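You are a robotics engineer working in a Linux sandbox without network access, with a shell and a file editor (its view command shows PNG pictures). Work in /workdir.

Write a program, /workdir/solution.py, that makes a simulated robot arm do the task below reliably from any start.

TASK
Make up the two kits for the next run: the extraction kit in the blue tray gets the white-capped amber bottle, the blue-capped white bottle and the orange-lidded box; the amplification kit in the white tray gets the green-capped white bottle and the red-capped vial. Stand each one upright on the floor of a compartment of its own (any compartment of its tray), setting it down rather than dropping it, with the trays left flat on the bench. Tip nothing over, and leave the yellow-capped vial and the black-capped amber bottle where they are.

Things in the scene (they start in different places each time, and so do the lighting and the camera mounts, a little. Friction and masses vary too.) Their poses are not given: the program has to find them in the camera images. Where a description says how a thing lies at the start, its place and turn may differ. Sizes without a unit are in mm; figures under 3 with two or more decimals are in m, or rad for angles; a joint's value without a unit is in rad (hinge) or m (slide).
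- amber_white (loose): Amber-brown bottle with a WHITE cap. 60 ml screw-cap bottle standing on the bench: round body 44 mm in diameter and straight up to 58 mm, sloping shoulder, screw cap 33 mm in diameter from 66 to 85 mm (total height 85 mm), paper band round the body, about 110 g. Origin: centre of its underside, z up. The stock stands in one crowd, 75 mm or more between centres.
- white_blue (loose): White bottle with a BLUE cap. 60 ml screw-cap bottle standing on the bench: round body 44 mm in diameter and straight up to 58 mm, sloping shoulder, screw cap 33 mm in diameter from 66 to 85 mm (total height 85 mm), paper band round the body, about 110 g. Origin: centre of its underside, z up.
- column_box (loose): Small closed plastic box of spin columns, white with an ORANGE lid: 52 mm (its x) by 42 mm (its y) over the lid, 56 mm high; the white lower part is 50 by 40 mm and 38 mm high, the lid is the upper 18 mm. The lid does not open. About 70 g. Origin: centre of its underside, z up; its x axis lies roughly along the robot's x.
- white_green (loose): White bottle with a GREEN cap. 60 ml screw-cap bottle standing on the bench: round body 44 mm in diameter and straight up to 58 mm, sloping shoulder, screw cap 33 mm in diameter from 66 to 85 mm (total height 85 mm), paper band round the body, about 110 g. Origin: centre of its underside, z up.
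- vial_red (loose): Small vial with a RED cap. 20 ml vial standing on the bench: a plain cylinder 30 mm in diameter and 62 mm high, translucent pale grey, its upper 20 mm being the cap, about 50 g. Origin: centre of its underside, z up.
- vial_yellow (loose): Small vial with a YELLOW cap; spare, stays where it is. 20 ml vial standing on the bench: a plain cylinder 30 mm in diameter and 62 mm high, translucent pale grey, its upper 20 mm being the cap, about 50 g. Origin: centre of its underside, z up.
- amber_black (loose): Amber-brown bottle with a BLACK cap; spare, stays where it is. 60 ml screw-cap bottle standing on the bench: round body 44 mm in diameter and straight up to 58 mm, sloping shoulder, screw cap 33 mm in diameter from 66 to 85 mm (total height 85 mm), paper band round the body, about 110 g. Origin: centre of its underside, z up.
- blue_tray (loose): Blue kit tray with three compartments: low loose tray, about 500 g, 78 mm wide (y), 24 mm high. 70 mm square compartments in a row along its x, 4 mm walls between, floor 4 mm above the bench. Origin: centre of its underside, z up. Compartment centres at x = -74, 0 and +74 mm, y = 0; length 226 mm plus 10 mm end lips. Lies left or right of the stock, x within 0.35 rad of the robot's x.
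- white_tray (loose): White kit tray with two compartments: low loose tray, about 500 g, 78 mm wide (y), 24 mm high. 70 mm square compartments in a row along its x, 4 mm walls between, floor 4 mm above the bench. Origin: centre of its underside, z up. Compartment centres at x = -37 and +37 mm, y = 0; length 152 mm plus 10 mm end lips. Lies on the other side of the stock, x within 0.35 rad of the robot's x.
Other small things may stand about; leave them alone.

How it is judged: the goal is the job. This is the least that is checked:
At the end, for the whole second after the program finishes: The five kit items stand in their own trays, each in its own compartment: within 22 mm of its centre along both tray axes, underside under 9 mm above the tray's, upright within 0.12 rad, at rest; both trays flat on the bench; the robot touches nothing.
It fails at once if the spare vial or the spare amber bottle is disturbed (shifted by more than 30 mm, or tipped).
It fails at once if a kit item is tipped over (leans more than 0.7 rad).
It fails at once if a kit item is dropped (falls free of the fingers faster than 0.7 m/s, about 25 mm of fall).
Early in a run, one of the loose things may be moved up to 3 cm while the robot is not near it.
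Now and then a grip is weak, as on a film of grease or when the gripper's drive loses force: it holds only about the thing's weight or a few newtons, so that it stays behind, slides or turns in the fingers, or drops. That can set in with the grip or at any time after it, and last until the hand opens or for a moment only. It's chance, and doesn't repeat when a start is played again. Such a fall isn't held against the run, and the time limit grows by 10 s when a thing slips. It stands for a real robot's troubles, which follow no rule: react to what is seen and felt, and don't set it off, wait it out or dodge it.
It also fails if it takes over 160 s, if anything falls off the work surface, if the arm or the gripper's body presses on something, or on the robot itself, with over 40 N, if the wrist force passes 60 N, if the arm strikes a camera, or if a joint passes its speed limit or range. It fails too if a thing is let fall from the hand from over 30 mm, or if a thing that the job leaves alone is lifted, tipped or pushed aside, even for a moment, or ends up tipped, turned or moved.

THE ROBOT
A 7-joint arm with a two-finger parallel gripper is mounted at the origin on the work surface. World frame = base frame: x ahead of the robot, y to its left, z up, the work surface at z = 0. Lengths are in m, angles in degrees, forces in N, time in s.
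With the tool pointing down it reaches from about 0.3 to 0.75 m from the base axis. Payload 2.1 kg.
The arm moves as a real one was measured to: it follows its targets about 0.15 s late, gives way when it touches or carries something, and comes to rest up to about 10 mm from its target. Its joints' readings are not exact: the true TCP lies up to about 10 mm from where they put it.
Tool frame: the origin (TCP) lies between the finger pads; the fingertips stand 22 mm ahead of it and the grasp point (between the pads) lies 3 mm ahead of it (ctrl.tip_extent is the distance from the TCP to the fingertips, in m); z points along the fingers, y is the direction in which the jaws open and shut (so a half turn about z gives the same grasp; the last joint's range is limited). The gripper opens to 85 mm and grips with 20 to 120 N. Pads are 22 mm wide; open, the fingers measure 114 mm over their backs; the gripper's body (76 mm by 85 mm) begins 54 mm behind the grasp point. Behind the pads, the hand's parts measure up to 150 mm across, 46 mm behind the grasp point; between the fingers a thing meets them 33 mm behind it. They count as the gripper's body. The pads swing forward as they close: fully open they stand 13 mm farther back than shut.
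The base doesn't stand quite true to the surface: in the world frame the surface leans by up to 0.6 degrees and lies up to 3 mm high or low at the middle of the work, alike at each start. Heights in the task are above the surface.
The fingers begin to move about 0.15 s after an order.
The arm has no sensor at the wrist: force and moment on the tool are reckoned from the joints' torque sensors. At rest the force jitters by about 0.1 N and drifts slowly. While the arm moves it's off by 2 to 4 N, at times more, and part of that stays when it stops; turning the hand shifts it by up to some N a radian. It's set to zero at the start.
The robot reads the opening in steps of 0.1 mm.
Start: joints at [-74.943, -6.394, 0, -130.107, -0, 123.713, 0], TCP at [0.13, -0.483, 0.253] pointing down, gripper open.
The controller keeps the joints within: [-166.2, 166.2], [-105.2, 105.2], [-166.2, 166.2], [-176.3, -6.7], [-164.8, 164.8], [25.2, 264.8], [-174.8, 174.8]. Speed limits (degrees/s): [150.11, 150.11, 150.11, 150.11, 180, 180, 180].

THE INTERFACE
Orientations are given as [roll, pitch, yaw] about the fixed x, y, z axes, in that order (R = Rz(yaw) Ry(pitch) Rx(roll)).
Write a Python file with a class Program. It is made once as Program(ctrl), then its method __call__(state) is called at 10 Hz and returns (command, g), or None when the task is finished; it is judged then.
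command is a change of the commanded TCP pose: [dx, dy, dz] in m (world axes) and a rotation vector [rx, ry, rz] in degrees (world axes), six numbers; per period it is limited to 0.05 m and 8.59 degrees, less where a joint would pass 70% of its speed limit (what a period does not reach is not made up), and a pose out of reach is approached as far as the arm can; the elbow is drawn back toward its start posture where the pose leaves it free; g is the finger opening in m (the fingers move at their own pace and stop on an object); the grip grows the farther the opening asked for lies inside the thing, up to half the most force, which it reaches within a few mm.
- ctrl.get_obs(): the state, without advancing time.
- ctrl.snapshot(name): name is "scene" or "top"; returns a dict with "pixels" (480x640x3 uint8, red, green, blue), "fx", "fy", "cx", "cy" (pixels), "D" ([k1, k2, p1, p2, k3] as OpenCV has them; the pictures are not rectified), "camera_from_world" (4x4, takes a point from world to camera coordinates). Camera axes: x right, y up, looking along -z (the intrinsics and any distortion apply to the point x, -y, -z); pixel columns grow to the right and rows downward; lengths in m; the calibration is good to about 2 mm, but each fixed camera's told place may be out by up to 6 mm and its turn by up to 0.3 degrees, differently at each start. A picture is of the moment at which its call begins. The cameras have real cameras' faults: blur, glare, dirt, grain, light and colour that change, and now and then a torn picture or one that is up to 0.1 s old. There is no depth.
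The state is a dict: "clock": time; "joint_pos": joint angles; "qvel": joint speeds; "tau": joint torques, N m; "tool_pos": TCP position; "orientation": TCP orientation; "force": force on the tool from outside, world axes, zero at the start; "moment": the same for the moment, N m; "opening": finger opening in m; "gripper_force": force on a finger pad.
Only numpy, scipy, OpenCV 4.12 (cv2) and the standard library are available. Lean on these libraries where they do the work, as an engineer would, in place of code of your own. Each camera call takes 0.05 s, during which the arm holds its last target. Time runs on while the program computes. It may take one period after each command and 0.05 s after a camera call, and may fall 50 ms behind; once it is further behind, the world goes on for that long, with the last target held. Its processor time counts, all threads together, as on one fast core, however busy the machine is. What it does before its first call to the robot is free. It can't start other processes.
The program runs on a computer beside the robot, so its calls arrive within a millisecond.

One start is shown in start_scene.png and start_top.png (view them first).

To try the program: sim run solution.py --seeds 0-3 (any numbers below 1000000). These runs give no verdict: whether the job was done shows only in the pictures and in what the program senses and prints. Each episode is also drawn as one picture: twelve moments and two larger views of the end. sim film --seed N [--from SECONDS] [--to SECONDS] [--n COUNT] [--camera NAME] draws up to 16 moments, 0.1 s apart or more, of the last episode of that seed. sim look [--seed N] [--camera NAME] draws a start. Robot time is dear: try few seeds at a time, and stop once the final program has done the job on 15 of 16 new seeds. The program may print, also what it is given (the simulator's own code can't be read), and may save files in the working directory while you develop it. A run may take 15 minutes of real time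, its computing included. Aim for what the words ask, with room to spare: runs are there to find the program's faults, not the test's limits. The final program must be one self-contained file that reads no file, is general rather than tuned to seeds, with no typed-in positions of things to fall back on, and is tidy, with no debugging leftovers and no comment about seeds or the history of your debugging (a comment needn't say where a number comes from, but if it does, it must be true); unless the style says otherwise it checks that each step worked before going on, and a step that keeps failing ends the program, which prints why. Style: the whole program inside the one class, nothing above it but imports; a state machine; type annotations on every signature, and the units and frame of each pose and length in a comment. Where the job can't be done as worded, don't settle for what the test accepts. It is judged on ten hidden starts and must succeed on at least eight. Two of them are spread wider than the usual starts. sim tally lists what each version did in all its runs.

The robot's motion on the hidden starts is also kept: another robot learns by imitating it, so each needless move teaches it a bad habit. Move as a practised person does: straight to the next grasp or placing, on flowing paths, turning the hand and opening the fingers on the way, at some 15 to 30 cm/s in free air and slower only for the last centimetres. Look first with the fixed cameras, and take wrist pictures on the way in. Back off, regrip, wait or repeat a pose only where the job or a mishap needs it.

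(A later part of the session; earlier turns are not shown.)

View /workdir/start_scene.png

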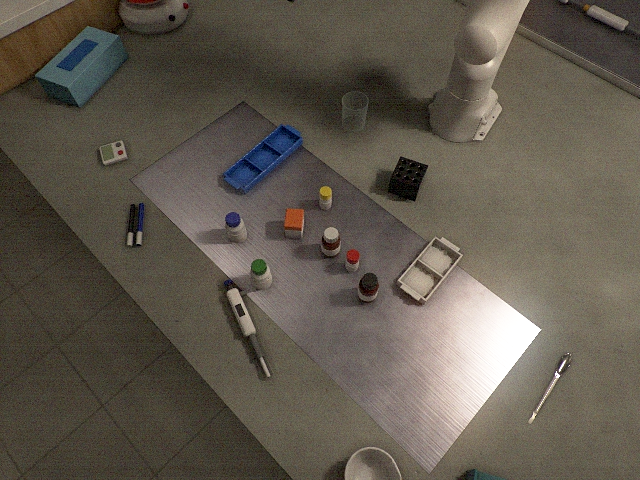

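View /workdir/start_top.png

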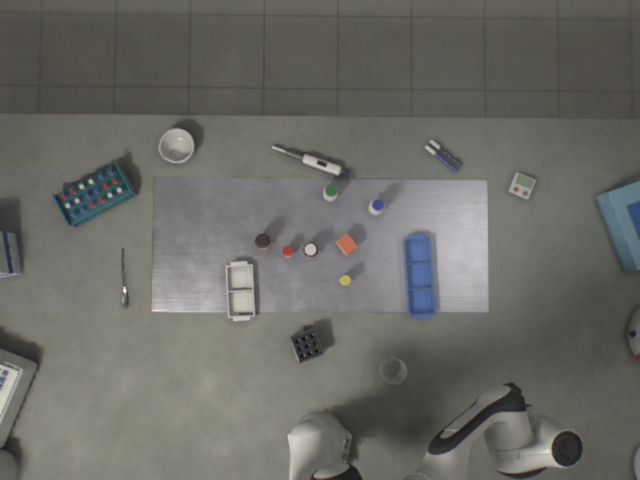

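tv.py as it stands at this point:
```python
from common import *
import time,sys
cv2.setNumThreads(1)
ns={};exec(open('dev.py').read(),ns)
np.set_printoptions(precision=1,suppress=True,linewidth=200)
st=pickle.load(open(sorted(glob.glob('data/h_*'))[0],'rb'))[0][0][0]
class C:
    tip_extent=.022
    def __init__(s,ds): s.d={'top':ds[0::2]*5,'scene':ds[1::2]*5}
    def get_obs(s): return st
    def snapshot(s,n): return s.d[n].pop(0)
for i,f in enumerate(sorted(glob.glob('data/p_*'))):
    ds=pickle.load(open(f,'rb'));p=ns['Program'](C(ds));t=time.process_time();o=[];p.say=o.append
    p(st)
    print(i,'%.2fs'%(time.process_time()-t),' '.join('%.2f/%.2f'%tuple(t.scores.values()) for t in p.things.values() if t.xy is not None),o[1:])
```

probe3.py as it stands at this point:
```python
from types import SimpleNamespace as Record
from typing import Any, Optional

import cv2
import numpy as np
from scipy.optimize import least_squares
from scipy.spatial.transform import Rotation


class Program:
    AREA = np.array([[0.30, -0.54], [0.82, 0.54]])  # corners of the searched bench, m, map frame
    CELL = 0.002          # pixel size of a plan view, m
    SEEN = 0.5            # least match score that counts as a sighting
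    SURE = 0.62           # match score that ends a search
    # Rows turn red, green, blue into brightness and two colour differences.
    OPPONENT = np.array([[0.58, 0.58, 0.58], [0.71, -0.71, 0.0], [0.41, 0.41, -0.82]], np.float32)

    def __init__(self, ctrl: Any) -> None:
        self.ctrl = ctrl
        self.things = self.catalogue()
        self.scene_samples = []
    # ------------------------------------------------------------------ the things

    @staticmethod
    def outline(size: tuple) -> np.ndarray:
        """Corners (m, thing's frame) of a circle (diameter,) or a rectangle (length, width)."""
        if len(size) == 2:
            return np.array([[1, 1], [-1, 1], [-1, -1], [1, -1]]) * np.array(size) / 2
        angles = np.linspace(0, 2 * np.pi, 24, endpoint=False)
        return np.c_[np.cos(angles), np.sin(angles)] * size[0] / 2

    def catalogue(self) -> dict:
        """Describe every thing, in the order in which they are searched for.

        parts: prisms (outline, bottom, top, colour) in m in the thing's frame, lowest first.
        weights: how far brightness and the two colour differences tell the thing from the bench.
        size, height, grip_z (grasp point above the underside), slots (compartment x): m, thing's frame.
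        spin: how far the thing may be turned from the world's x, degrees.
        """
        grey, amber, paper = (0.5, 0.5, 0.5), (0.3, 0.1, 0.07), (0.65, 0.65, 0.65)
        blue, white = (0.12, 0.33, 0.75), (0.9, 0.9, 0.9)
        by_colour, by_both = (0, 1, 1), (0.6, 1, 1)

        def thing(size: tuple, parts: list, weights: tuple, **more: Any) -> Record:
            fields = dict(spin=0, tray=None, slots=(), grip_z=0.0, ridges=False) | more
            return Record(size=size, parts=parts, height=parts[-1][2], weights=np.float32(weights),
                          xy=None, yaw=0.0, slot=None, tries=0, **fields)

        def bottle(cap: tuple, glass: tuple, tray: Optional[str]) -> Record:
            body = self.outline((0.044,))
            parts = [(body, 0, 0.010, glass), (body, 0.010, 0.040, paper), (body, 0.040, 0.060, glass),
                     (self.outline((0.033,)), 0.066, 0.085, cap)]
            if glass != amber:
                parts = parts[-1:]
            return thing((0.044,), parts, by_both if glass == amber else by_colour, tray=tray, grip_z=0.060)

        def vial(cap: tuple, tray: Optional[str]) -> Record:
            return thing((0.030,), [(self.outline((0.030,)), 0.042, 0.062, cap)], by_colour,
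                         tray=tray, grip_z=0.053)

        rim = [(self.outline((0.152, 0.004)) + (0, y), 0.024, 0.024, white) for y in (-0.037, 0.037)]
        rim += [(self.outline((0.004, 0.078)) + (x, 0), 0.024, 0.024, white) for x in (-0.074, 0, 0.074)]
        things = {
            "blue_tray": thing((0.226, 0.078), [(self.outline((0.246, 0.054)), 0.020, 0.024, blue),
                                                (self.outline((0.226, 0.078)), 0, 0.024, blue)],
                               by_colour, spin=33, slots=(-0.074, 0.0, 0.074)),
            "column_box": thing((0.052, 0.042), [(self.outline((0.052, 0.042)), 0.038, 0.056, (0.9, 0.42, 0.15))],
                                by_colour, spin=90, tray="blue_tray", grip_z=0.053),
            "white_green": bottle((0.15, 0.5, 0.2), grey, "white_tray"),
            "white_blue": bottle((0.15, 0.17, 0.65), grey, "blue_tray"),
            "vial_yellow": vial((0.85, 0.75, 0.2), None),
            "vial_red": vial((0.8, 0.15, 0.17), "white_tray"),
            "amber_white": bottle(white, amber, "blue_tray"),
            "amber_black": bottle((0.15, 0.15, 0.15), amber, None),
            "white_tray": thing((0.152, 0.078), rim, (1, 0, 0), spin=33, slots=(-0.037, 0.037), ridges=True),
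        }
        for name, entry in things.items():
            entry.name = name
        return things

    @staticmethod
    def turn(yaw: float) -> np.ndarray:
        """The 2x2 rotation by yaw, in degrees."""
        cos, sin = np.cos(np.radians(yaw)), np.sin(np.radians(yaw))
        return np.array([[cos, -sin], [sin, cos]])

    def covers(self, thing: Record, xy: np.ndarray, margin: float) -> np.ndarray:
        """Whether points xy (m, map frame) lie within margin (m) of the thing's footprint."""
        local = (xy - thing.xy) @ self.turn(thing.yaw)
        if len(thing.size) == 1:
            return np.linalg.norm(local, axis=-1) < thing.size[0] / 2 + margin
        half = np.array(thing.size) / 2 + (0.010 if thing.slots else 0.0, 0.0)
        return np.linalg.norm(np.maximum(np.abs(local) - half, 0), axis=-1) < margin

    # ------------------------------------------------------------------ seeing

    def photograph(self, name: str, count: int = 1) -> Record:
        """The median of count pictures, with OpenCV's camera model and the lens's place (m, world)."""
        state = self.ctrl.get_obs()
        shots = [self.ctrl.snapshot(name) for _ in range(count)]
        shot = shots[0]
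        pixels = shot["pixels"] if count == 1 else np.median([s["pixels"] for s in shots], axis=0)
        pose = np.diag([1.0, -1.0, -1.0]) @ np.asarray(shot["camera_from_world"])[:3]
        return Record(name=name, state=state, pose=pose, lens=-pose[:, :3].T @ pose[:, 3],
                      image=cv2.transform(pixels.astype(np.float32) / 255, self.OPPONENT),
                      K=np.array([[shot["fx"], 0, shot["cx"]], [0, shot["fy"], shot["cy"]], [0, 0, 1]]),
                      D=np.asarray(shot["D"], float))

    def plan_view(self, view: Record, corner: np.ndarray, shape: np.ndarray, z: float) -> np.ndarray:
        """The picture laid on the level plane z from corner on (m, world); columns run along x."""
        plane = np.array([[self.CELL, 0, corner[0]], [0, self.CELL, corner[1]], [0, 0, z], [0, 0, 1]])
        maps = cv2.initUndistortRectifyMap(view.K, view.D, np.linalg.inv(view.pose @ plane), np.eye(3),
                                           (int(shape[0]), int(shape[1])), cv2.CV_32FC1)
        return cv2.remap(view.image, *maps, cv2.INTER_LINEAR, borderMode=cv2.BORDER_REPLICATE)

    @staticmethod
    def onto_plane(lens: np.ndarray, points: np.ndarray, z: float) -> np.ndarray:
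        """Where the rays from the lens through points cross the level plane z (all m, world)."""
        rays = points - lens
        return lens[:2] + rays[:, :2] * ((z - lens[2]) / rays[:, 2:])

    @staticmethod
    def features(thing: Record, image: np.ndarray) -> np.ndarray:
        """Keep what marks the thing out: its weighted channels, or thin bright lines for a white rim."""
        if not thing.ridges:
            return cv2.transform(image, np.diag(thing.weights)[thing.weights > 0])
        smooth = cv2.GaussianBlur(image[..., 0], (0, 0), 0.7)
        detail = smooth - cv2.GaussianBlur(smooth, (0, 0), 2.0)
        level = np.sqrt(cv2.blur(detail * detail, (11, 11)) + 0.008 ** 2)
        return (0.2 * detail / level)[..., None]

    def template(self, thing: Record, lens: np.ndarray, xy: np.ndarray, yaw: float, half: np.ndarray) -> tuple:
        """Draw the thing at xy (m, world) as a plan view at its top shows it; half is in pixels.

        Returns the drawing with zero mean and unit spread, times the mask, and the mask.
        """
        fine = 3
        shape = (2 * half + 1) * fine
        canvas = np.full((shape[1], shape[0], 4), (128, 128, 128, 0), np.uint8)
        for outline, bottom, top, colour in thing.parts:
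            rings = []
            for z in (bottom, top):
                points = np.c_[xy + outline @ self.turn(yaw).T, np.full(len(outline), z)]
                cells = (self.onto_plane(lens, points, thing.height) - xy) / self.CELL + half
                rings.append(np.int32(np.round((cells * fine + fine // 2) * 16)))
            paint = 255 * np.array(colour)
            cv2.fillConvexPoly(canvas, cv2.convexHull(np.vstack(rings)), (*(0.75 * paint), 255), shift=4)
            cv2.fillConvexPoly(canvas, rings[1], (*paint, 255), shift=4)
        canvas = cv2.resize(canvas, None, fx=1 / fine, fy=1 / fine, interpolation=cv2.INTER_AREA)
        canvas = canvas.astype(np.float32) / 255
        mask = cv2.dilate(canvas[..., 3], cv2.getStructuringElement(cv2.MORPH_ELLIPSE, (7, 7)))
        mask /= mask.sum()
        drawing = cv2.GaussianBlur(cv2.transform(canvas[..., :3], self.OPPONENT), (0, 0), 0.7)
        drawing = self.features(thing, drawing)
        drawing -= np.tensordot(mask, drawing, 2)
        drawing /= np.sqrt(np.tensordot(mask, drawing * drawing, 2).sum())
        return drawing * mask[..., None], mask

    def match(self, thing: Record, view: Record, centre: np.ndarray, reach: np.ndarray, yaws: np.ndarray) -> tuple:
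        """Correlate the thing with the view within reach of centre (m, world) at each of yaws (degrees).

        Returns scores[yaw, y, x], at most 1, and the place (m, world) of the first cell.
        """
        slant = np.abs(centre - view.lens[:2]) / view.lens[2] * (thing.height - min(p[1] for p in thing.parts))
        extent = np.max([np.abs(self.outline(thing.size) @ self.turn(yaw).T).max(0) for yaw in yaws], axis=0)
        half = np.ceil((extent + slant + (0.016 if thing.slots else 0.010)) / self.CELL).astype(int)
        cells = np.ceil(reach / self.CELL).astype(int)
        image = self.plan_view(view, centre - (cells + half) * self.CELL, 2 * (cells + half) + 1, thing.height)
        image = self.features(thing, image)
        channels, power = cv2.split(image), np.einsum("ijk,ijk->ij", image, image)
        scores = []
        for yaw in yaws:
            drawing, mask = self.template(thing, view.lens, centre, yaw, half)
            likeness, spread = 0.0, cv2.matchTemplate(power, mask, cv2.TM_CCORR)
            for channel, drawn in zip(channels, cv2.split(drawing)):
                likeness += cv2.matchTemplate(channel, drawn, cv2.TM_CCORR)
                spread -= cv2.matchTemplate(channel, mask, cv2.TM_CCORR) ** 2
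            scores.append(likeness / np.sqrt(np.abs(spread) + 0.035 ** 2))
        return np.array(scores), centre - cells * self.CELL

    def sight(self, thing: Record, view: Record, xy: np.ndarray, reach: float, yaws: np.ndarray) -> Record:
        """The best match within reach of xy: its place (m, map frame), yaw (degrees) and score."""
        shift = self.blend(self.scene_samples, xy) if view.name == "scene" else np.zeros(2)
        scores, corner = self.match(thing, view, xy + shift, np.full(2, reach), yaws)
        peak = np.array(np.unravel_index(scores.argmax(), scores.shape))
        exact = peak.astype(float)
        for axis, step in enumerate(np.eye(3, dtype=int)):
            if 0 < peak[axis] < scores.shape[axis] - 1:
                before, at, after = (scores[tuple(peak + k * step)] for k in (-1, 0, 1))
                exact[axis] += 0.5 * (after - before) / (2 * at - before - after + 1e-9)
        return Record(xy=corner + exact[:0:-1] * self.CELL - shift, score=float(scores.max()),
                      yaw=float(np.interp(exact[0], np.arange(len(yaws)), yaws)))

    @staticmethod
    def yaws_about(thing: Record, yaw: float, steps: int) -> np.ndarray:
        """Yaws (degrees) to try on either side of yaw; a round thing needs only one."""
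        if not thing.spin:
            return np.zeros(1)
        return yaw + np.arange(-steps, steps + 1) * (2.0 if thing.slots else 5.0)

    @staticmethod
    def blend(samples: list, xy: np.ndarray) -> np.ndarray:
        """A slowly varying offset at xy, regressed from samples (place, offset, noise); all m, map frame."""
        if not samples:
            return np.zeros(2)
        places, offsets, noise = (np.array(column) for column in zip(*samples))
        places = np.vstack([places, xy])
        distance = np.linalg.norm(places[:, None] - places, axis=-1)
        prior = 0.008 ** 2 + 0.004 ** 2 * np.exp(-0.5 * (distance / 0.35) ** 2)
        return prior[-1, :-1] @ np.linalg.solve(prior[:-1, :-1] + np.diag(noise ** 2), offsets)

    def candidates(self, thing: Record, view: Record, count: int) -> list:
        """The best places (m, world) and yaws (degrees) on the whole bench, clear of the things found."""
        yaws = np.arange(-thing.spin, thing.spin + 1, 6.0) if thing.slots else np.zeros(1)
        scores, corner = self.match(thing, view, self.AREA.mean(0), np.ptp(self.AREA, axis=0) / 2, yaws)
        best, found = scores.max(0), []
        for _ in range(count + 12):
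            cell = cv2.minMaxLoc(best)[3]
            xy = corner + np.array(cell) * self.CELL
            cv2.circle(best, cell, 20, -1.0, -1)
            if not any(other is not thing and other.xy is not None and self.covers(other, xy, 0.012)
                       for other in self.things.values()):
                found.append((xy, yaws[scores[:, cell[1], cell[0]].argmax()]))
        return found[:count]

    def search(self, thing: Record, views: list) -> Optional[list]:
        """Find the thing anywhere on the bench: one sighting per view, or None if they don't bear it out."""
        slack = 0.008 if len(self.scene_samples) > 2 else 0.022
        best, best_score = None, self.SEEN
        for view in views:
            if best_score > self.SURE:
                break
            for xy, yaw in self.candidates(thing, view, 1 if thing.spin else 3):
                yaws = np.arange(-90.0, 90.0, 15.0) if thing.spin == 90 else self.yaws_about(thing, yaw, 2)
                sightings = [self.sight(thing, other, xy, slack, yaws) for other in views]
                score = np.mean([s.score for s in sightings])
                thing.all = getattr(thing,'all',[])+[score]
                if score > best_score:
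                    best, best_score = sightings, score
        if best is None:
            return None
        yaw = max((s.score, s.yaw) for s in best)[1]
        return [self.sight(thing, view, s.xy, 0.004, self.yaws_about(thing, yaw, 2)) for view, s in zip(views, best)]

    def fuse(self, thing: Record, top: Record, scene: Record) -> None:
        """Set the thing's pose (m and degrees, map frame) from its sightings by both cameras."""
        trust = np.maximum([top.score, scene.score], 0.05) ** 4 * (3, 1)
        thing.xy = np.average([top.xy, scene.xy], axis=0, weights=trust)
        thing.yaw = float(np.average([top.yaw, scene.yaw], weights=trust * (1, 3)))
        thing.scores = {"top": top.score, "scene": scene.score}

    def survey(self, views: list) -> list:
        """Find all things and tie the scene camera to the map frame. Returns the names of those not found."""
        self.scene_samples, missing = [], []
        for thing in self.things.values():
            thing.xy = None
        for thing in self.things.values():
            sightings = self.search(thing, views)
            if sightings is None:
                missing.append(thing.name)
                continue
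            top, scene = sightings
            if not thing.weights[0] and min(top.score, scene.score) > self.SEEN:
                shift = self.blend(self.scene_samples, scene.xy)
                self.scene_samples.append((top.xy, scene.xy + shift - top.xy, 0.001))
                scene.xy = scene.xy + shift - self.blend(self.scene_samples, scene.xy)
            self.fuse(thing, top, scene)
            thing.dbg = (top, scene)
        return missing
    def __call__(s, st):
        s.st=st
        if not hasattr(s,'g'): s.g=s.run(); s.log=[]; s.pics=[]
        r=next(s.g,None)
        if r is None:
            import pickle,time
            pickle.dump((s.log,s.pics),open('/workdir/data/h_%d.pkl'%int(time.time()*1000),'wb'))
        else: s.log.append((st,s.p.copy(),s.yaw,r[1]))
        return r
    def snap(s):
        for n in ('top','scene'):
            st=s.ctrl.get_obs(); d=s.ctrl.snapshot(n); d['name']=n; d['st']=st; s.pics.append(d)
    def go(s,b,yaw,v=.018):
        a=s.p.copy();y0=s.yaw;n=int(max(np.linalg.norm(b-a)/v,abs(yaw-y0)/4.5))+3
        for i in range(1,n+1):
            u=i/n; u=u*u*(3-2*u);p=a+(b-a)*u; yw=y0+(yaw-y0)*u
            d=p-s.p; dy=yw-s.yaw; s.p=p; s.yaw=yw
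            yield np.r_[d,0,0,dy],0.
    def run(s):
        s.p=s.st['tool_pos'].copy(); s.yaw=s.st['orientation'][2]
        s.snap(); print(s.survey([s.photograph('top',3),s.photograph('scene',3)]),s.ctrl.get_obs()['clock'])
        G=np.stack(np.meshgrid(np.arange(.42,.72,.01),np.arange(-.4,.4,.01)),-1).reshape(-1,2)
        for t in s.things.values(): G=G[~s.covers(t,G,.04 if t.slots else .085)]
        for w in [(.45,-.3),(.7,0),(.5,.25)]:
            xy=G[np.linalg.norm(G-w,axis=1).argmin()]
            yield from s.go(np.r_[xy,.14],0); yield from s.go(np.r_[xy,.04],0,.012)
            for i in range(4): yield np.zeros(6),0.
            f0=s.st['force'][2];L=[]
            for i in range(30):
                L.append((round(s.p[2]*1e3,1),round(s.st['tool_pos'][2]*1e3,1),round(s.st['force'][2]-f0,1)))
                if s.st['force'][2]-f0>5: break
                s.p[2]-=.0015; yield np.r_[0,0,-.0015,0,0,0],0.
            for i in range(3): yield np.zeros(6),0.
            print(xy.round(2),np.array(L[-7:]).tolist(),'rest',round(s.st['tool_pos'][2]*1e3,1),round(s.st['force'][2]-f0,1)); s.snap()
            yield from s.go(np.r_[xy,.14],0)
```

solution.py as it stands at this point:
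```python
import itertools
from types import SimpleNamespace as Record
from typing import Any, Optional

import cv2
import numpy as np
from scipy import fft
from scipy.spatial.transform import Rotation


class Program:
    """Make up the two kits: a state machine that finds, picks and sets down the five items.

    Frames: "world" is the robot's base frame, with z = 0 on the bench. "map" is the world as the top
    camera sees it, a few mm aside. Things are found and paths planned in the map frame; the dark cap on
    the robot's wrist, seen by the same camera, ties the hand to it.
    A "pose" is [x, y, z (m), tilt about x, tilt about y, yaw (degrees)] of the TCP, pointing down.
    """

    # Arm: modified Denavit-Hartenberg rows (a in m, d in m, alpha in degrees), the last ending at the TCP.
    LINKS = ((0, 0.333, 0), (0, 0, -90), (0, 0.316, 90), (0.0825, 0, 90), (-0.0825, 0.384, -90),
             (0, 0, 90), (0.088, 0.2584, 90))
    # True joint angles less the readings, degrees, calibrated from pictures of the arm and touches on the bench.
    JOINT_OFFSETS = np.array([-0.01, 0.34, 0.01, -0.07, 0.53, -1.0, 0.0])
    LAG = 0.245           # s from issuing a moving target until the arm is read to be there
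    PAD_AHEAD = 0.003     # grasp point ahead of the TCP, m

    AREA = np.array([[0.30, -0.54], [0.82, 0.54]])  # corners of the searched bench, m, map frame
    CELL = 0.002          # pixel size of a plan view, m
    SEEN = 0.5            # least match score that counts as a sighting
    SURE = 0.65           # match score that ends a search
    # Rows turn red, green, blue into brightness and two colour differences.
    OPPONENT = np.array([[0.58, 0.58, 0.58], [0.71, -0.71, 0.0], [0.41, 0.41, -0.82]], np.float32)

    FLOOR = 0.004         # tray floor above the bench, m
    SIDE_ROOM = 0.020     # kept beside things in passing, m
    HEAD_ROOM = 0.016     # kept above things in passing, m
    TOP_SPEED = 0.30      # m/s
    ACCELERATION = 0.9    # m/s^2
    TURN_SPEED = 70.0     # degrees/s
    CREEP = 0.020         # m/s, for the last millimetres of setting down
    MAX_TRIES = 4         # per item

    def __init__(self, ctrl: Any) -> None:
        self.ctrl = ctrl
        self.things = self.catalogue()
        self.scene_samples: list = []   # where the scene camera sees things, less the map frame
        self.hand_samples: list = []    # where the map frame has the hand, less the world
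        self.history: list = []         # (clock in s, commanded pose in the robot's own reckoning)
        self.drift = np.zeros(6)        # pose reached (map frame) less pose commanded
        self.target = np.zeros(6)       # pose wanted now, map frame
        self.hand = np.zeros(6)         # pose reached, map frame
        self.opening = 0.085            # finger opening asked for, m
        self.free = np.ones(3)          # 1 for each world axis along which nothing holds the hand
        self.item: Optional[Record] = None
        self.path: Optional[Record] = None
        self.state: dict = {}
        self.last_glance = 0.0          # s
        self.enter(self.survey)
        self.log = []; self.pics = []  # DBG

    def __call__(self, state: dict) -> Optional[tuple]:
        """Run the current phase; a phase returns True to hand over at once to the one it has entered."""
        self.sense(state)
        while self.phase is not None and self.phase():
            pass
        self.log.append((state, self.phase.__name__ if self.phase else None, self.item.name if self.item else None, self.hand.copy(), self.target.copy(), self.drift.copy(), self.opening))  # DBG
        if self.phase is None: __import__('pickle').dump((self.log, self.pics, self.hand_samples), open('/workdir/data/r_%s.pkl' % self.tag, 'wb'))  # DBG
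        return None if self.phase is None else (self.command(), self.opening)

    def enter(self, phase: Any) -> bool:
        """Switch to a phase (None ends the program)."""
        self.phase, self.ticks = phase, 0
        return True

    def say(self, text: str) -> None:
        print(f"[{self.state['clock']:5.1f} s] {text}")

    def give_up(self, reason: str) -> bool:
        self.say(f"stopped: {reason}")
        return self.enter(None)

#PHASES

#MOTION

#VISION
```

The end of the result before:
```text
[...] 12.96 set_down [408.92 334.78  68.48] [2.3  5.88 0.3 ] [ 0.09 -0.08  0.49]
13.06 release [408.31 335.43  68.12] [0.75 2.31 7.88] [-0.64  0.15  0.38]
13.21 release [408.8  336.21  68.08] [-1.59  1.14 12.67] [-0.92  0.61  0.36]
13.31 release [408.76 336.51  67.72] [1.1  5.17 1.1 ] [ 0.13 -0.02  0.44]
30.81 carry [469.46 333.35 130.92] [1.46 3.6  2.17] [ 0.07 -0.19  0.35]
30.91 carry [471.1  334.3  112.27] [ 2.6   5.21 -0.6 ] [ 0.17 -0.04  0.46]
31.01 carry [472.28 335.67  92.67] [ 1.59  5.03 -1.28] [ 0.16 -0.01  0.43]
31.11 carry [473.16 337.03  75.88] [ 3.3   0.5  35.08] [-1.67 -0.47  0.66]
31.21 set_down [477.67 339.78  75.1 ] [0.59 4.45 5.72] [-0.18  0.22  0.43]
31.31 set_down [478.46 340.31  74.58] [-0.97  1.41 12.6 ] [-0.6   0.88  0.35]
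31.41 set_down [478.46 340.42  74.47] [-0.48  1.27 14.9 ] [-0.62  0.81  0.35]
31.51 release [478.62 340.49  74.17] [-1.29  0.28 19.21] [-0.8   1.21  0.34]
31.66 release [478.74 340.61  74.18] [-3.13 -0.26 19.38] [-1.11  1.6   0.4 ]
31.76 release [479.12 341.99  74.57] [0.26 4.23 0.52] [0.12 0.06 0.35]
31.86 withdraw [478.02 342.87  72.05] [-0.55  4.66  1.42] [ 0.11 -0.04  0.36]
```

```bash
cd /workdir; cat > ed.py <<'E'
s=open('dev.py').read()
def rep(a,b):
    global s
    assert s.count(a)==1,(s.count(a),a)
    s=s.replace(a,b)
def between(a,b,new):
    global s
    i=s.index(a);j=s.index(b,i) if b else len(s)
    s=s[:i]+new+s[j:]
def save(): open('dev.py','w').write(s)
E
cat > e1.py <<'E'
from ed import *
between("    LAG = ","    PAD_AHEAD",'''    # The arm gives way to its own joints' friction; this model of that is fitted to its recorded motion.
    JOINT_STIFFNESS = np.diag([40.0, 30, 50, 25, 35, 25, 10])        # N m/rad
    TOOL_STIFFNESS = np.diag([400.0, 400, 400, 15, 15, 15])          # N/m and N m/rad
    DRY_FRICTION = np.array([0.9, 0.72, 0.68, 0.54, 1.02, 1.02, 0.34])  # N m
    DAMPING = np.array([0.0, 4.6, 7.5, 4.1, 3.3, 2.1, 1.3])          # N m s/rad
    LAG = 0.215           # s from issuing a moving target until the arm is read to be there
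''')
between("        self.history: list","        self.log =",'''        self.lenses: dict = {}          # place of each camera, m, world
        self.state: dict = {}
        self.frames: list = []          # of the links, m, world
        self.hand = np.zeros(6)         # pose reached, map frame
        self.target = np.zeros(6)       # pose wanted now, map frame
        self.misreading = np.zeros(6)   # pose in the map frame less the pose the robot reports
        self.drift = np.zeros(6)        # pose reached less pose aimed at, beyond what the friction model explains
        self.commanded = np.zeros(6)    # pose last commanded, in the robot's own reckoning
        self.aims: list = []            # recent (clock in s, target, target less drift), map frame
        self.feel: list = []            # recent (hand height in m, force in N, moment in N m), world axes
        self.free = np.ones(3)          # 1 for each world axis along which nothing holds the hand
        self.opening = 0.085            # finger opening asked for, m
        self.path: Optional[Record] = None
        self.item: Optional[Record] = None   # the item being dealt with
        self.grasp: Optional[Record] = None  # how it is, or will be, held
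        self.spot: Optional[Record] = None   # where it is being taken
        self.last_glance = 0.0          # s
        self.enter(self.survey)
''')
between("    def survey(","    # ------------------------------------------------------------------ moving",'''    def survey(self) -> bool:
        """Find everything with the fixed cameras before moving."""
        views = [self.photograph("top", 3), self.photograph("scene", 3)]
        self.tag = '%04d' % (abs(views[0].lens[0] * 1e6) % 10000); self.say('tag ' + self.tag)  # DBG
        self.lenses = {view.name: view.lens for view in views}
        missing = [t.name for t in self.things.values() if t.xy is None and not self.locate(t, views)]
        self.ticks += 1
        if missing:
            return self.give_up(f"cannot find {', '.join(missing)}") if self.ticks >= 5 else False
        self.find_wrist(views[0], 0.003)
        return self.enter(self.choose)

    def choose(self) -> bool:
        """Set out for the next item, or withdraw if none is left."""
        todo = [thing for thing in self.things.values() if thing.tray and thing.slot is None]
        if not todo:
            self.plan(np.r_[self.target[0] - 0.05, self.target[1], 0.20, 0, 0, self.target[5]], self.opening)
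            return self.enter(self.withdraw)
        self.item = self.next_item(todo)
        self.item.tries += 1
        if self.item.tries > self.MAX_TRIES:
            return self.give_up(f"{self.item.name} is not in its tray after {self.MAX_TRIES} tries")
        self.grasp = self.best_grasp(self.item)
        self.plan(self.grasp_pose(), self.grasp.opening)
        self.say(f"-> {self.item.name} {self.item.xy.round(3)} yaw {self.path.goal[5]:.0f} open {self.grasp.opening:.3f} cost {self.grasp.cost:.2f} cruise {self.path.cruise:.3f}")  # DBG
        return self.enter(self.reach)

    def reach(self) -> bool:
        """Go to the item, setting the fingers on the way and watching for things that have been moved."""
        path = self.path
        self.free[:] = 1
        if path.time > path.cross_at + 0.2 or path.time > path.fall_at:
            self.opening = self.grasp.opening
        if path.time < path.cross_at + path.cross + 0.1:
            if self.glance(self.item, self.others(None)):
                self.grasp = self.best_grasp(self.item)
        elif self.ticks == 0:
            self.ticks = 1
            self.find_wrist(self.photograph("top"), 0.002)
        if path.time > path.fall_at and self.push()[0][2] > 12:
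            return self.lose_item(f"the fingers met something over {self.item.name}")
        goal = self.grasp_pose()
        arrived = self.advance(goal)
        close_enough = np.linalg.norm(self.hand[:2] - goal[:2]) < 0.004 and self.hand[2] - goal[2] < 0.010
        if arrived and (close_enough or path.time > path.end + 1.0):
            self.say(f"  close err {np.round((self.hand - goal) * [1e3, 1e3, 1e3, 1, 1, 1], 1)} late {path.time - path.end:.2f}")  # DBG
            return self.enter(self.close)
        return False

    def close(self) -> bool:
        """Close the fingers, and check that they hold something of the item's width, firmly."""
        item, grasp, state = self.item, self.grasp, self.state
        self.opening, self.free[:] = 0.0, 0
        self.ticks += 1
        if self.ticks == 2:
            view = self.photograph("top")
            self.find_wrist(view, 0.0012)
            self.follow_things(view, self.others(item))
        steady = self.ticks > 3 and abs(state["opening"] - grasp.gap) < 0.0005
        fits = -0.006 < state["opening"] - grasp.width < 0.004
        grasp.gap = state["opening"]
        if fits and state["gripper_force"] > self.FIRM + 15:
            grasp.height = self.hand[2] - self.base(item)
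            grasp.ahead = (item.xy - self.hand[:2]) @ self.turn(self.hand[5])[:, 0]
            self.say(f"  grip {grasp.gap:.4f} force {state['gripper_force']:.1f} ticks {self.ticks} err {np.round((self.hand - self.grasp_pose()) * [1e3, 1e3, 1e3, 1, 1, 1], 1)}")  # DBG
            self.spot = self.best_spot()
            self.plan(self.place_pose(), grasp.gap, item)
            self.say(f"  slot {self.spot.slot} yaw {self.path.goal[5]:.0f} cruise {self.path.cruise:.3f}")  # DBG
            return self.enter(self.carry)
        if not steady and self.ticks < 20:
            return False
        if not fits:
            return self.lose_item(f"the fingers closed to {1000 * grasp.gap:.0f} mm, not on {item.name}")
        self.say(f"weak grip on {item.name}")
        return self.enter(self.regrip)

    def regrip(self) -> bool:
        """Open the fingers around the item, which stands where it was picked, and close them again."""
        self.opening = self.grasp.opening
        self.ticks += 1
        if self.state["opening"] < self.grasp.width + 0.006 and self.ticks < 20:
            return False
        self.item.tries += 1
        if self.item.tries > self.MAX_TRIES:
            return self.give_up(f"no firm grip on {self.item.name} in {self.MAX_TRIES} tries")
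        return self.enter(self.close)

    def carry(self) -> bool:
        """Take the item to its spot, feeling for a slip all the way."""
        path, grasp, state = self.path, self.grasp, self.state
        self.free[:] = path.time > 0.3
        if abs(state["opening"] - grasp.gap) > 0.003 or state["gripper_force"] < self.FIRM and not grasp.weak:
            self.say(f"{self.item.name} is slipping")
            self.say(f"  SLIP {state['opening']:.4f} {state['gripper_force']:.1f} at {self.hand.round(3)} t {path.time:.1f}/{path.end:.1f}")  # DBG
            return self.enter(self.steady)
        if path.cross_at < path.time < path.cross_at + path.cross:
            if self.glance(self.things[self.item.tray], self.others(self.item)) and self.path_blocked():
                self.plan(self.place_pose(), grasp.gap, self.item)
        if self.path.time > path.cross_at + path.cross and self.push()[0][2] > 8:
            return self.touched()
        if self.hand[2] - grasp.height < 0.026 and path.time > path.fall_at and not hasattr(path, 'said'): path.said = 1; self.say(f"  rim err {np.round((self.hand - self.place_pose()) * [1e3, 1e3, 1e3, 1, 1, 1], 1)}")  # DBG
        if self.advance(self.place_pose()):
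            self.enter(self.set_down)
        return False

    def steady(self) -> bool:
        """After a slip, halt until the fingers are still; then put down what they hold, or look for it."""
        grasp, gap = self.grasp, self.state["opening"]
        self.ticks += 1
        if self.ticks == 1:
            self.target = (self.target + self.hand * (1, 1, 1, 0, 0, 1)) / 2
        self.say(f"  steady {gap:.4f} {self.state['gripper_force']:.1f} {self.hand.round(3)}")  # DBG
        if gap < 0.022:
            return self.lose_item(f"{self.item.name} has left the fingers")
        still, grasp.gap = abs(gap - grasp.gap) < 0.001, gap
        if not (still and self.ticks > 1) and self.ticks < 10:
            return False
        grasp.weak = True
        if gap < grasp.width - 0.005:
            grasp.sag = self.item.height - grasp.height + self.ctrl.tip_extent
        back = np.linalg.norm(self.hand[:2] - self.item.xy)
        if back < 0.02 and back < np.linalg.norm(self.hand[:2] - self.place_pose()[:2]):
            self.spot = Record(slot=None, turn=grasp.turn, nudge=np.zeros(2), bumps=[])
            self.plan_straight(self.place_pose())
        else:
            self.plan(self.place_pose(), grasp.width, self.item)
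        return self.enter(self.carry)

    def set_down(self) -> bool:
        """Creep down until the item stands: the hand stalls and the force rises."""
        self.free[2] = 0
        self.ticks += 1
        if self.state["opening"] < 0.022:
            return self.lose_item(f"{self.item.name} has left the fingers")
        push = self.push()[0][2]
        stalled = self.ticks > 2 and self.feel[-2][0] - self.feel[-1][0] < 0.0007
        if push > 5 or stalled and push > 1 or self.above_floor() < -0.004 or self.ticks > 40:
            return self.touched()
        self.target[2] -= 0.1 * self.CREEP
        return False

    def touched(self) -> bool:
        """Let go of the item that has met something, unless that may be a wall: then edge away and try again."""
        spot, height = self.spot, self.above_floor()
        force, moment = self.push()
        self.say(f"  touch {self.phase.__name__} {self.ticks} dz {1e3 * height:.1f} push {force[2]:.1f} err {np.round((self.hand - self.place_pose()) * [1e3, 1e3, 1e3, 1, 1, 1], 1)}")  # DBG
        self.target[2] = self.hand[2] - 0.0005
        if spot.slot is None or height < 0.012 or len(spot.bumps) == 2:
            return self.enter(self.release)
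        self.say(f"{self.item.name} met something {1000 * height:.0f} mm above the floor")
        lever = self.grasp.height + self.FLANGE  # m from the item's underside up to where moments are reckoned
        contact = np.array([-moment[1], moment[0]]) - lever * force[:2]
        spot.nudge = spot.nudge * 0.5 - 0.006 * contact / (np.linalg.norm(contact) + 1e-9)
        spot.bumps.append(height)
        goal = self.place_pose()
        goal[2] = self.hand[2] + 0.006
        self.plan_straight(goal)
        return self.enter(self.edge_away)

    def edge_away(self) -> bool:
        """Lift the item off what it met and shift it sideways."""
        self.free[:] = 1
        if self.advance() and self.path.time > self.path.end + 0.2:
            self.feel.clear()
            return self.enter(self.set_down)
        return False

    def release(self) -> bool:
        """Open the fingers clear of the item."""
        item, grasp = self.item, self.grasp
        self.opening, self.free[:] = min(grasp.width + 0.020, 0.085), 0
        self.ticks += 1
        if self.ticks == 1:
            view = self.photograph("top")
            self.find_wrist(view, 0.0012)
            self.follow_things(view, self.others(item))
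        if self.state["opening"] < grasp.width + 0.004:
            return self.give_up("the fingers do not open") if self.ticks > 30 else False
        item.rel = self.hand.copy()  # DBG
        item.xy = self.hand[:2] + grasp.ahead * self.turn(self.hand[5])[:, 0]
        item.yaw = self.hand[5] - grasp.turn if item.spin else 0.0
        item.slot, item.checked = self.spot.slot, False
        if item.slot is None:
            self.target = self.grasp_pose()
            return self.enter(self.regrip)
        return self.enter(self.choose)

    def lose_item(self, why: str) -> bool:
        """The item is not where it was thought to be: head for a place from which both cameras can see it."""
        self.say(why)
        self.opening = self.grasp.opening
        self.target = self.hand * (1, 1, 1, 0, 0, 1)
        self.item.xy, self.item.slot = self.hand[:2].copy(), None
        return self.start_looking()

    def start_looking(self) -> bool:
        """Plan a move up and to the side away from the scene camera, past the item's likely place."""
        radius = np.clip(np.linalg.norm(self.item.xy) - 0.10, 0.38, 0.55)  # m from the base axis
        bearing = np.degrees(np.arctan2(self.item.xy[1], self.item.xy[0])) - 26
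        self.plan(np.r_[radius * self.turn(bearing)[:, 0], 0.22, 0, 0, self.target[5]], self.opening)
        return self.enter(self.look_for)

    def look_for(self) -> bool:
        """Find the item again, standing upright, and go on with the round."""
        item = self.item
        self.free[:] = 1
        arrived = self.advance()
        if not arrived:
            return False
        self.ticks += 1
        views = [self.photograph("top"), self.photograph("scene")]
        if self.locate(item, views):
            self.say(f"  found {item.name} {item.xy.round(3)} {item.scores}")  # DBG
            self.follow_things(views[0], self.others(item))
            self.note_compartment(item)
            return self.enter(self.choose)
        return self.give_up(f"cannot find {item.name} standing anywhere") if self.ticks >= 4 else False

    def withdraw(self) -> bool:
        """Lift the hand away and check that every item has been seen standing in its compartment."""
        self.free[:] = 1
        if not self.advance():
            return False
        self.ticks += 1
        self.follow_things(self.photograph("scene" if self.ticks % 2 else "top"), self.others(None))
        items = [thing for thing in self.things.values() if thing.tray]
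        if any(item.slot is None for item in items):
            return self.enter(self.choose)
        if all(item.checked for item in items):
            self.say("both kits are made up")
            return self.enter(None)
        if self.ticks < 3:
            return False
        self.item = next(item for item in items if not item.checked)
        return self.start_looking()

    # ------------------------------------------------------------------ choosing grasps and spots

    def next_item(self, todo: list) -> Record:
        """The first item of the round that is shortest, crosses over few items and starts with room to grasp."""
        trays = [self.things[item.tray].xy for item in todo]
        ways = [np.linspace(item.xy, tray, 20) for item, tray in zip(todo, trays)]
        blocks = [[other is not item and self.distance(other, way).min() < 0.045 for other in todo]
                  for item, way in zip(todo, ways)]
        awkward = [0.15 * self.best_grasp(item).cost for item in todo]

        def cost(order: tuple) -> float:
            starts = [self.hand[:2]] + [trays[k] for k in order]
            return awkward[order[0]] + sum(
                np.linalg.norm(todo[k].xy - starts[n]) + 0.12 * any(blocks[k][j] for j in order[n:])
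                for n, k in enumerate(order))

        return todo[min(itertools.permutations(range(len(todo))), key=cost)[0]]

    def yaw_costs(self, place: np.ndarray, yaws: np.ndarray, opening: float, item: Record) -> np.ndarray:
        """Costs of crowding and turning for the open hand at place (m, map frame) with each of yaws (degrees)."""
        gaps, heights = self.clearances(np.tile(place[:2], (len(yaws), 1)), yaws, opening, self.others(item))
        room = np.where(heights + 0.006 > place[2], gaps, 1.0).min(1)
        crowding = (np.maximum(0.024 - room, 0) / 0.012) ** 2
        return crowding + np.abs(yaws - self.target[5]) / 180 + 0.6 * (yaws / 90) ** 2 + 100 * (np.abs(yaws) > 120)

    def best_grasp(self, item: Record) -> Record:
        """The roomiest way to take hold of the item.

        turn: the hand's yaw less the item's, degrees. width of the item between the jaws, opening to come in
        with, gap last read between the pads, height of the TCP above the item's underside, sag that a slip may
        have added to that, and ahead, the item's centre along the tool's x: all m.
        """
        turns = np.arange(-180.0, 181.0, 90.0) if item.spin else np.arange(-120.0, 121.0, 5.0)
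        height = item.grip_z + self.PAD_AHEAD
        place, options = np.r_[item.xy, self.base(item) + height], []
        for side, width in enumerate(item.size[::-1]):
            fitting = turns[side::len(item.size)]
            for spare, penalty in ((0.028, 0.0), (0.018, 0.4)):
                costs = self.yaw_costs(place, item.yaw + fitting, width + spare, item) + penalty + 0.2 * side
                options.append((costs.min(), fitting[costs.argmin()], width, width + spare))
        cost, turn, width, opening = min(options)
        return Record(cost=cost, turn=turn, width=width, opening=opening, gap=opening, height=height,
                      sag=0.0, ahead=0.0, weak=False)

    def best_spot(self) -> Record:
        """The free compartment, and the hand's turn from the tray (degrees), that make the easiest way.

        nudge (m, map frame) shifts the item off walls; bumps are the heights (m) at which it met something.
        """
        item, tray = self.item, self.things[self.item.tray]
        taken = {thing.slot for thing in self.things.values() if thing.tray == item.tray}
        if item.spin:
            yaws = tray.yaw + np.arange(-180.0, 181.0, 90.0)
        else:
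            yaws = self.target[5] + np.arange(-180.0, 181.0, 5.0)
        options = []
        for slot in set(range(len(tray.slots))) - taken:
            place = np.r_[self.slot_xy(tray, slot), self.FLOOR + self.grasp.height]
            costs = self.yaw_costs(place, yaws, self.grasp.width + 0.020, item)
            way = np.linspace(self.target, np.r_[place, 0, 0, yaws[costs.argmin()]], 40)
            effort = 3 * np.linalg.norm(place[:2] - item.xy) + 6 * self.heights_needed(way, self.grasp.gap, item).max()
            options.append((costs.min() + effort, slot, way[-1, 5] - tray.yaw))
        _, slot, turn = min(options)
        return Record(slot=slot, turn=turn, nudge=np.zeros(2), bumps=[])

    def grasp_pose(self) -> np.ndarray:
        """The pose (map frame) at which to close on the item."""
        item = self.item
        return np.r_[item.xy, self.base(item) + item.grip_z + self.PAD_AHEAD, 0, 0, item.yaw + self.grasp.turn]

    def place_pose(self) -> np.ndarray:
        """The pose (map frame) that holds the item just above its compartment's floor, or above where it stood."""
        item, tray, spot = self.item, self.things[self.item.tray], self.spot
        if spot.slot is None:
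            xy, z, yaw = item.xy, self.base(item), item.yaw + spot.turn
        else:
            xy, z, yaw = self.slot_xy(tray, spot.slot), self.FLOOR + self.grasp.sag, tray.yaw + spot.turn
        xy = xy + spot.nudge - self.grasp.ahead * self.turn(yaw)[:, 0]
        return np.r_[xy, z + self.grasp.height + 0.004, 0, 0, yaw]

    def above_floor(self) -> float:
        """Height (m) of the held item above what it is to stand on, if it has not slid in the fingers."""
        return self.hand[2] - self.grasp.height - (self.base(self.item) if self.spot.slot is None else self.FLOOR)

''')
rep("    MAX_TRIES = 4 ","    FIRM = 35.0           # N on a pad, below which a grip is weak\n    MAX_TRIES = 5 ")
rep("    PAD_AHEAD = 0.003 ","    FLANGE = 0.151        # flange behind the TCP, m\n    PAD_AHEAD = 0.003 ")
between("    def sense(","    # ------------------------------------------------------------------ the things",'''    def sense(self, state: dict) -> None:
        """Work out the hand's pose in the map frame, and how far it strays from where it was aimed."""
        self.state, self.frames = state, self.link_frames(state["joint_pos"])
        self.hand = self.pose_of(self.frames[6][:3, 3], self.frames[6][:3, :3])
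        self.hand[:2] += self.blend(self.hand_samples, self.hand[:2])
        reported = self.pose_of(state["tool_pos"], Rotation.from_euler("xyz", state["orientation"], True).as_matrix())
        if not self.aims:
            self.target, self.commanded, self.misreading = self.hand.copy(), reported, self.hand - reported
            self.aims = [(state["clock"] - 0.1, self.hand.copy(), self.hand.copy())]
        self.misreading += 0.6 * (self.hand - reported - self.misreading)
        clocks, _, aims = zip(*self.aims)
        due = np.array([np.interp(state["clock"] - self.LAG, clocks, axis) for axis in np.transpose(aims)])
        gains = np.r_[self.free * (0.2, 0.2, 0.08), 0.1 * self.free[:2], 0.0]
        self.drift += gains * (self.hand - due - self.drift)
        self.feel = self.feel[-4:] + [(self.hand[2], state["force"], state["moment"])]

    def push(self) -> tuple:
        """The force (N) and moment (N m), world axes, that have come on since the least upward force of late."""
        _, force, moment = self.feel[int(np.argmin([felt[1][2] for felt in self.feel]))]
        return self.state["force"] - force, self.state["moment"] - moment

    def friction_lead(self, velocity: np.ndarray) -> np.ndarray:
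        """By how much (a change of pose) to lead the arm so that it keeps up a velocity (pose per s)."""
        tcp = self.frames[6][:3, 3]
        jacobian = np.array([np.r_[np.cross(f[:3, 2], tcp - f[:3, 3]), f[:3, 2]] for f in self.frames]).T
        speeds = np.linalg.pinv(jacobian) @ np.r_[velocity[:3], np.radians(velocity[3:])]
        torques = self.DRY_FRICTION * np.tanh(speeds / 0.03) + self.DAMPING * speeds
        stiffness = self.JOINT_STIFFNESS + jacobian.T @ self.TOOL_STIFFNESS @ jacobian
        lead = jacobian @ np.linalg.solve(stiffness, torques)
        return np.r_[lead[:3], np.degrees(lead[3:])]

    def command(self) -> np.ndarray:
        """The step (m and degrees, world axes) from the last commanded pose to the one that yields the target."""
        clock, (before, earlier, _) = self.ctrl.get_obs()["clock"], self.aims[-1]
        lead = self.friction_lead((self.target - earlier) / max(clock - before, 0.1)) * self.free.max()
        self.aims = self.aims[-7:] + [(clock, self.target.copy(), self.target - self.drift)]
        step = self.target - self.drift - self.misreading + lead - self.commanded
        step /= max(1.0, np.linalg.norm(step[:3]) / 0.049, np.linalg.norm(step[3:]) / 8.4)
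        turn = self.attitude(self.commanded + step) * self.attitude(self.commanded).inv()
        self.commanded = self.commanded + step
        self.log[-1] += (self.commanded, clock)  # DBG
        return np.r_[step[:3], turn.as_rotvec(degrees=True)]

    def clearances(self, xy: np.ndarray, yaws: np.ndarray, opening: float, things: list,
                   held: Optional[Record] = None) -> tuple:
        """Set the hand, as upright cylinders, at places xy (m, map frame) and yaws (degrees) among things.

        Returns the sideways gaps [place, pair] between each part and thing, and for each such pair the
        TCP height above which the part clears the thing (all m).
        """
        # Each part: offset along the jaws, radius, underside above the TCP; m, tool frame.
        parts = [(0.0, 0.045, 0.048)]
        for side in (-1, 1):
            parts += [(side * (opening / 2 + 0.004), 0.013, -self.ctrl.tip_extent),
                      (side * (opening / 2 + 0.016), 0.018, 0.008), (side * 0.057, 0.020, 0.028)]
        if held is not None:
            parts.append((0.0, np.linalg.norm(held.size) / 2, -self.grasp.height - self.grasp.sag))
        offsets, radii, undersides = np.transpose(parts)
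        jaws = np.c_[-np.sin(np.radians(yaws)), np.cos(np.radians(yaws))]
        centres = xy[:, None] + offsets[:, None] * jaws[:, None]
        gaps = np.hstack([self.distance(thing, centres) - radii for thing in things])
        return gaps, np.concatenate([self.base(thing) + thing.height - undersides for thing in things])

    def heights_needed(self, poses: np.ndarray, opening: float, held: Optional[Record]) -> np.ndarray:
        """Least TCP height (m) at each of poses (map frame).

        The fingers also keep above the place the held item came from, in case it has stayed behind.
        """
        gaps, heights = self.clearances(poses[:, :2], poses[:, 5], opening, self.others(held), held)
        needed = np.where(gaps < self.SIDE_ROOM, heights, 0.0).max(1)
        if held is None:
            return needed.clip(min=self.TALLEST + self.ctrl.tip_extent) + self.HEAD_ROOM
        needed = needed.clip(min=self.grasp.height + self.grasp.sag + 0.010) + self.HEAD_ROOM
        over_origin = self.distance(held, poses[:, :2]) < 0.04
        return np.maximum(needed, over_origin * (self.base(held) + held.height + self.ctrl.tip_extent + 0.004))

    def duration(self, length: float) -> float:
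        """Time (s) for a smooth stroke of the given length (m)."""
        return max(1.5 * length / self.TOP_SPEED, np.sqrt(6 * length / self.ACCELERATION), 0.1)

    @staticmethod
    def ease(share: np.ndarray) -> np.ndarray:
        """The share of a smooth stroke's length covered after a share of its time."""
        share = np.clip(share, 0, 1)
        return share * share * (3 - 2 * share)

    def plan(self, goal: np.ndarray, opening: float, held: Optional[Record] = None) -> None:
        """Plan one flowing path to the pose goal (map frame): rise, cross and descend, overlapped where clear.

        opening (m) is that of the fingers on the way.
        """
        start = self.target
        length = np.linalg.norm(goal[:2] - start[:2])
        cross = max(self.duration(length), 1.5 * abs(goal[5] - start[5]) / self.TURN_SPEED)
        times = np.linspace(0, cross, 60)
        shares = self.ease(times / cross)
        needed = self.heights_needed(start + shares[:, None] * (goal - start), opening, held)
        cruise = max(needed.max() + 0.006, goal[2])
        rise, fall = self.duration(abs(cruise - start[2])), 1.2 * self.duration(cruise - goal[2])
        sweep = length + 0.001 * abs(goal[5] - start[5])  # m that the fingers travel sideways
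        grid = np.linspace(0, 1, 50)
        when_up = rise * np.interp((needed - start[2]) / max(cruise - start[2], 1e-6), self.ease(grid), grid)
        when_down = fall * np.interp((cruise - needed) / max(cruise - goal[2], 1e-6), self.ease(grid), grid)
        cross_at = np.max((when_up - times)[shares * sweep > 0.003], initial=0.0)
        fall_at = cross_at + np.max((times - when_down)[(1 - shares) * sweep > 0.002], initial=0.0)
        if start[2] > cruise:
            rise = max(rise, cross)
        else:
            fall_at = max(fall_at, rise)
        self.set_path(goal, cruise=cruise, rise=rise, cross_at=cross_at, cross=cross, fall_at=fall_at, fall=fall)

    def plan_straight(self, goal: np.ndarray) -> None:
        """Plan a short move to the pose goal (map frame), its sideways part done before it descends far."""
        time = max(self.duration(np.linalg.norm(goal[:3] - self.target[:3])), 0.3)
        self.set_path(goal, cruise=max(self.target[2], goal[2]), rise=time / 2, cross_at=0.0, cross=0.3,
                      fall_at=0.0, fall=time)

    def set_path(self, goal: np.ndarray, **strokes: float) -> None:
        """Start a path from the target to the pose goal (map frame).

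        cruise: its height, m. rise, cross, fall: how long its strokes last; cross_at, fall_at: when they begin, s.
        """
        path = self.path = Record(start=self.target.copy(), goal=goal.copy(), time=0.0, clock=None,
                                  shift=np.zeros(6), pace=np.zeros(6), **strokes)
        path.end = max(path.rise, path.cross_at + path.cross, path.fall_at + path.fall)

    def pose_at(self, time: float) -> np.ndarray:
        """The pose (map frame) at a time (s) along the path."""
        path = self.path
        pose = path.start + self.ease((time - path.cross_at) / path.cross) * (path.goal - path.start)
        pose[2] = (path.start[2] + (path.cruise - path.start[2]) * self.ease(time / path.rise)
                   + (path.goal[2] - path.cruise) * self.ease((time - path.fall_at) / path.fall))
        return pose + path.shift

    def path_blocked(self) -> bool:
        """Whether the rest of the crossing has lost its room, with the item held."""
        times = np.linspace(self.path.time, self.path.cross_at + self.path.cross - 0.2, 30)
        poses = np.array([self.pose_at(time) for time in times])
        return bool((self.heights_needed(poses, self.grasp.gap, self.item) - 0.008 > poses[:, 2]).any())

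    def advance(self, goal: Optional[np.ndarray] = None) -> bool:
        """Move the target along the path; True at its end.

        The path bends toward a goal pose (map frame) that has changed, and descends only once it has.
        """
        path, clock = self.path, self.ctrl.get_obs()["clock"]
        time = path.time + (0.1 if path.clock is None else min(clock - path.clock, 0.15))
        if goal is not None:
            path.pace = 0.25 * path.pace + 0.3 * (goal - path.goal - path.shift)
            path.pace /= max(1.0, abs(path.pace[5]) / 6)
            path.shift += path.pace
            left = np.abs(goal - path.goal - path.shift)
            if left[:2].max() > 0.003 or left[5] > 3:
                time = min(time, max(path.time, path.cross_at + path.cross - 0.15))
        path.time, path.clock = time, clock
        self.target = self.pose_at(time)
        return time >= path.end

''')
rep("    SIDE_ROOM =","    TALLEST = 0.085       # of the things on the bench, m\n    SIDE_ROOM =")
rep('''    def others(''','''    def base(self, thing: Record) -> float:
        """Height (m) of the thing's underside: the floor's if it stands in a tray."""
        if thing.xy is None or thing.slots:
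            return 0.0
        trays = [tray for tray in self.others(thing) if tray.slots]
        return self.FLOOR * any(self.distance(tray, thing.xy) <= 0 for tray in trays)

    def contents(self, tray: Record) -> list:
        """The items that have been put in the tray."""
        return [thing for thing in self.things.values() if thing.tray == tray.name and thing.slot is not None]

    def note_compartment(self, item: Record) -> None:
        """For an item just seen, note in which compartment of its tray it stands, if in any."""
        if item.tray:
            tray = self.things[item.tray]
            offsets = [(item.xy - self.slot_xy(tray, k)) @ self.turn(tray.yaw) for k in range(len(tray.slots))]
            item.slot = next((k for k, offset in enumerate(offsets) if np.abs(offset).max() < 0.020), None)
            item.checked = item.slot is not None

    def others(''')
rep("fields = dict(spin=0,",'fields = dict(name="", spin=0,')
between("        for outline, bottom, top, colour in thing.parts:","        canvas = cv2.resize",'''        hidden = np.zeros(canvas.shape[:2], np.uint8)

        def ring(outline: np.ndarray, z: float) -> np.ndarray:
            points = np.c_[xy + outline @ self.turn(yaw).T, np.full(len(outline), z)]
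            cells = (self.onto_plane(lens, points, thing.height) - xy) / self.CELL + half
            return np.int32(np.round((cells * fine + fine // 2) * 16))

        for outline, bottom, top, colour in thing.parts:
            paint, face = 255 * np.array(colour), ring(outline, top)
            sides = cv2.convexHull(np.vstack([ring(outline, bottom), face]))
            cv2.fillConvexPoly(canvas, sides, (*(0.75 * paint), 255), shift=4)
            cv2.fillConvexPoly(canvas, face, (*paint, 255), shift=4)
        for item in self.contents(thing):
            outline = self.outline((np.linalg.norm(item.size) + 0.006,)) + (item.xy - thing.xy) @ self.turn(thing.yaw)
            rings = np.vstack([ring(outline, self.FLOOR), ring(outline, self.FLOOR + item.height)])
            cv2.fillConvexPoly(hidden, cv2.convexHull(rings), 1, shift=4)
''')
rep("        mask /= mask.sum()\n","        mask *= 1 - hidden[fine // 2::fine, fine // 2::fine]\n        mask /= mask.sum()\n")
rep("        image = self.plan_view(view, centre - (cells + half) * self.CELL, 2 * (cells + half) + 1, thing.height)\n","        base = self.base(thing)\n        lens = view.lens - (0, 0, base)\n        image = self.plan_view(view, centre - (cells + half) * self.CELL, 2 * (cells + half) + 1, base + thing.height)\n")
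rep("self.template(thing, view.lens, centre, yaw, half))","self.template(thing, lens, centre, yaw, half))")
rep('''        best, found = scores.max(0), []
''','''        best, found = scores.max(0), []
        others = [other for other in self.others(thing) if not (other.slots and thing.tries)]
''')
rep("> 0.012 for other in self.others(thing)):","> 0.012 for other in others):")
rep("if not thing.weights[0] and min(","if not thing.weights[0] and not thing.tries and min(")
between("    def follow_things(",None,'''    def follow_things(self, view: Record, things: list) -> bool:
        """Check that the things in view are where they were; True if a second picture agrees that one is not."""
        again, any_moved = None, False
        for thing in things:
            if not self.in_view(thing, view.lens, view.frames):
                continue
            least = max(0.42, 0.65 * thing.scores[view.name])
            seen = self.sight(thing, view, thing.xy, 0.010, self.yaws_about(thing, thing.yaw, 0))
            if thing.slot is not None and not thing.checked:  # DBG
                self.say(f"  check {thing.name} {view.name} {seen.score:.2f} off {np.round((seen.xy - self.slot_xy(self.things[thing.tray], thing.slot)) @ self.turn(self.things[thing.tray].yaw) * 1e3, 1)} hand-frame {np.round((seen.xy - thing.xy) @ self.turn(thing.rel[5]) * 1e3, 1)} yaw {thing.rel[5]:.0f} at {thing.xy.round(2)}")  # DBG
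            tolerance = 0.004 if view.name == "top" else 0.006  # m
            if thing.slot is not None and not thing.checked:
                tolerance = 0.009
            if seen.score > least and np.linalg.norm(seen.xy - thing.xy) < tolerance:
                if thing.slot is not None and not thing.checked:
                    thing.xy = seen.xy
                    self.note_compartment(thing)
                continue
            seen = self.sight(thing, view, thing.xy, 0.042, self.yaws_about(thing, thing.yaw, 0))
            if thing.spin:
                seen = self.sight(thing, view, seen.xy, 0.010, self.yaws_about(thing, thing.yaw, 3))
            if seen.score < max(least, 0.8 * thing.scores[view.name] * (thing.slot is None)):
                self.say(f"  unseen {thing.name} {view.name} {seen.score:.2f}/{thing.scores[view.name]:.2f}")  # DBG
                continue
            again = again or self.photograph(view.name)
            second = self.sight(thing, again, seen.xy, 0.006, self.yaws_about(thing, seen.yaw, 0))
            if second.score > least and np.linalg.norm(second.xy - seen.xy) < 0.002:
                self.say(f"{thing.name} is {1000 * np.linalg.norm(seen.xy - thing.xy):.0f} mm from where it was")
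                self.say(f"  {view.name} {seen.score:.2f} dyaw {seen.yaw - thing.yaw:.1f} hand dist {np.linalg.norm(self.hand[:2] - thing.xy):.2f}")  # DBG
                for item in self.contents(thing):
                    item.xy, item.checked = item.xy + seen.xy - thing.xy, False
                thing.xy, thing.yaw, any_moved = seen.xy, seen.yaw, True
                self.note_compartment(thing)
        return any_moved

    def glance(self, goal: Record, things: list) -> bool:
        """Now and then, check on things through a camera that has the goal in view; True if one has moved."""
        pause = 0.25 if np.linalg.norm(self.hand[:2] - goal.xy) < 0.25 else 0.55  # s
        if self.state["clock"] - self.last_glance > pause:
            for name, lens in self.lenses.items():
                if self.in_view(goal, lens, self.frames):
                    self.last_glance = self.state["clock"]
                    return self.follow_things(self.photograph(name), things)
        return False
''')
save()
E
python3 e1.py && python3 tv.py | cut -c1-60 | head -3 && sim run dev.py --seeds 0-3
```

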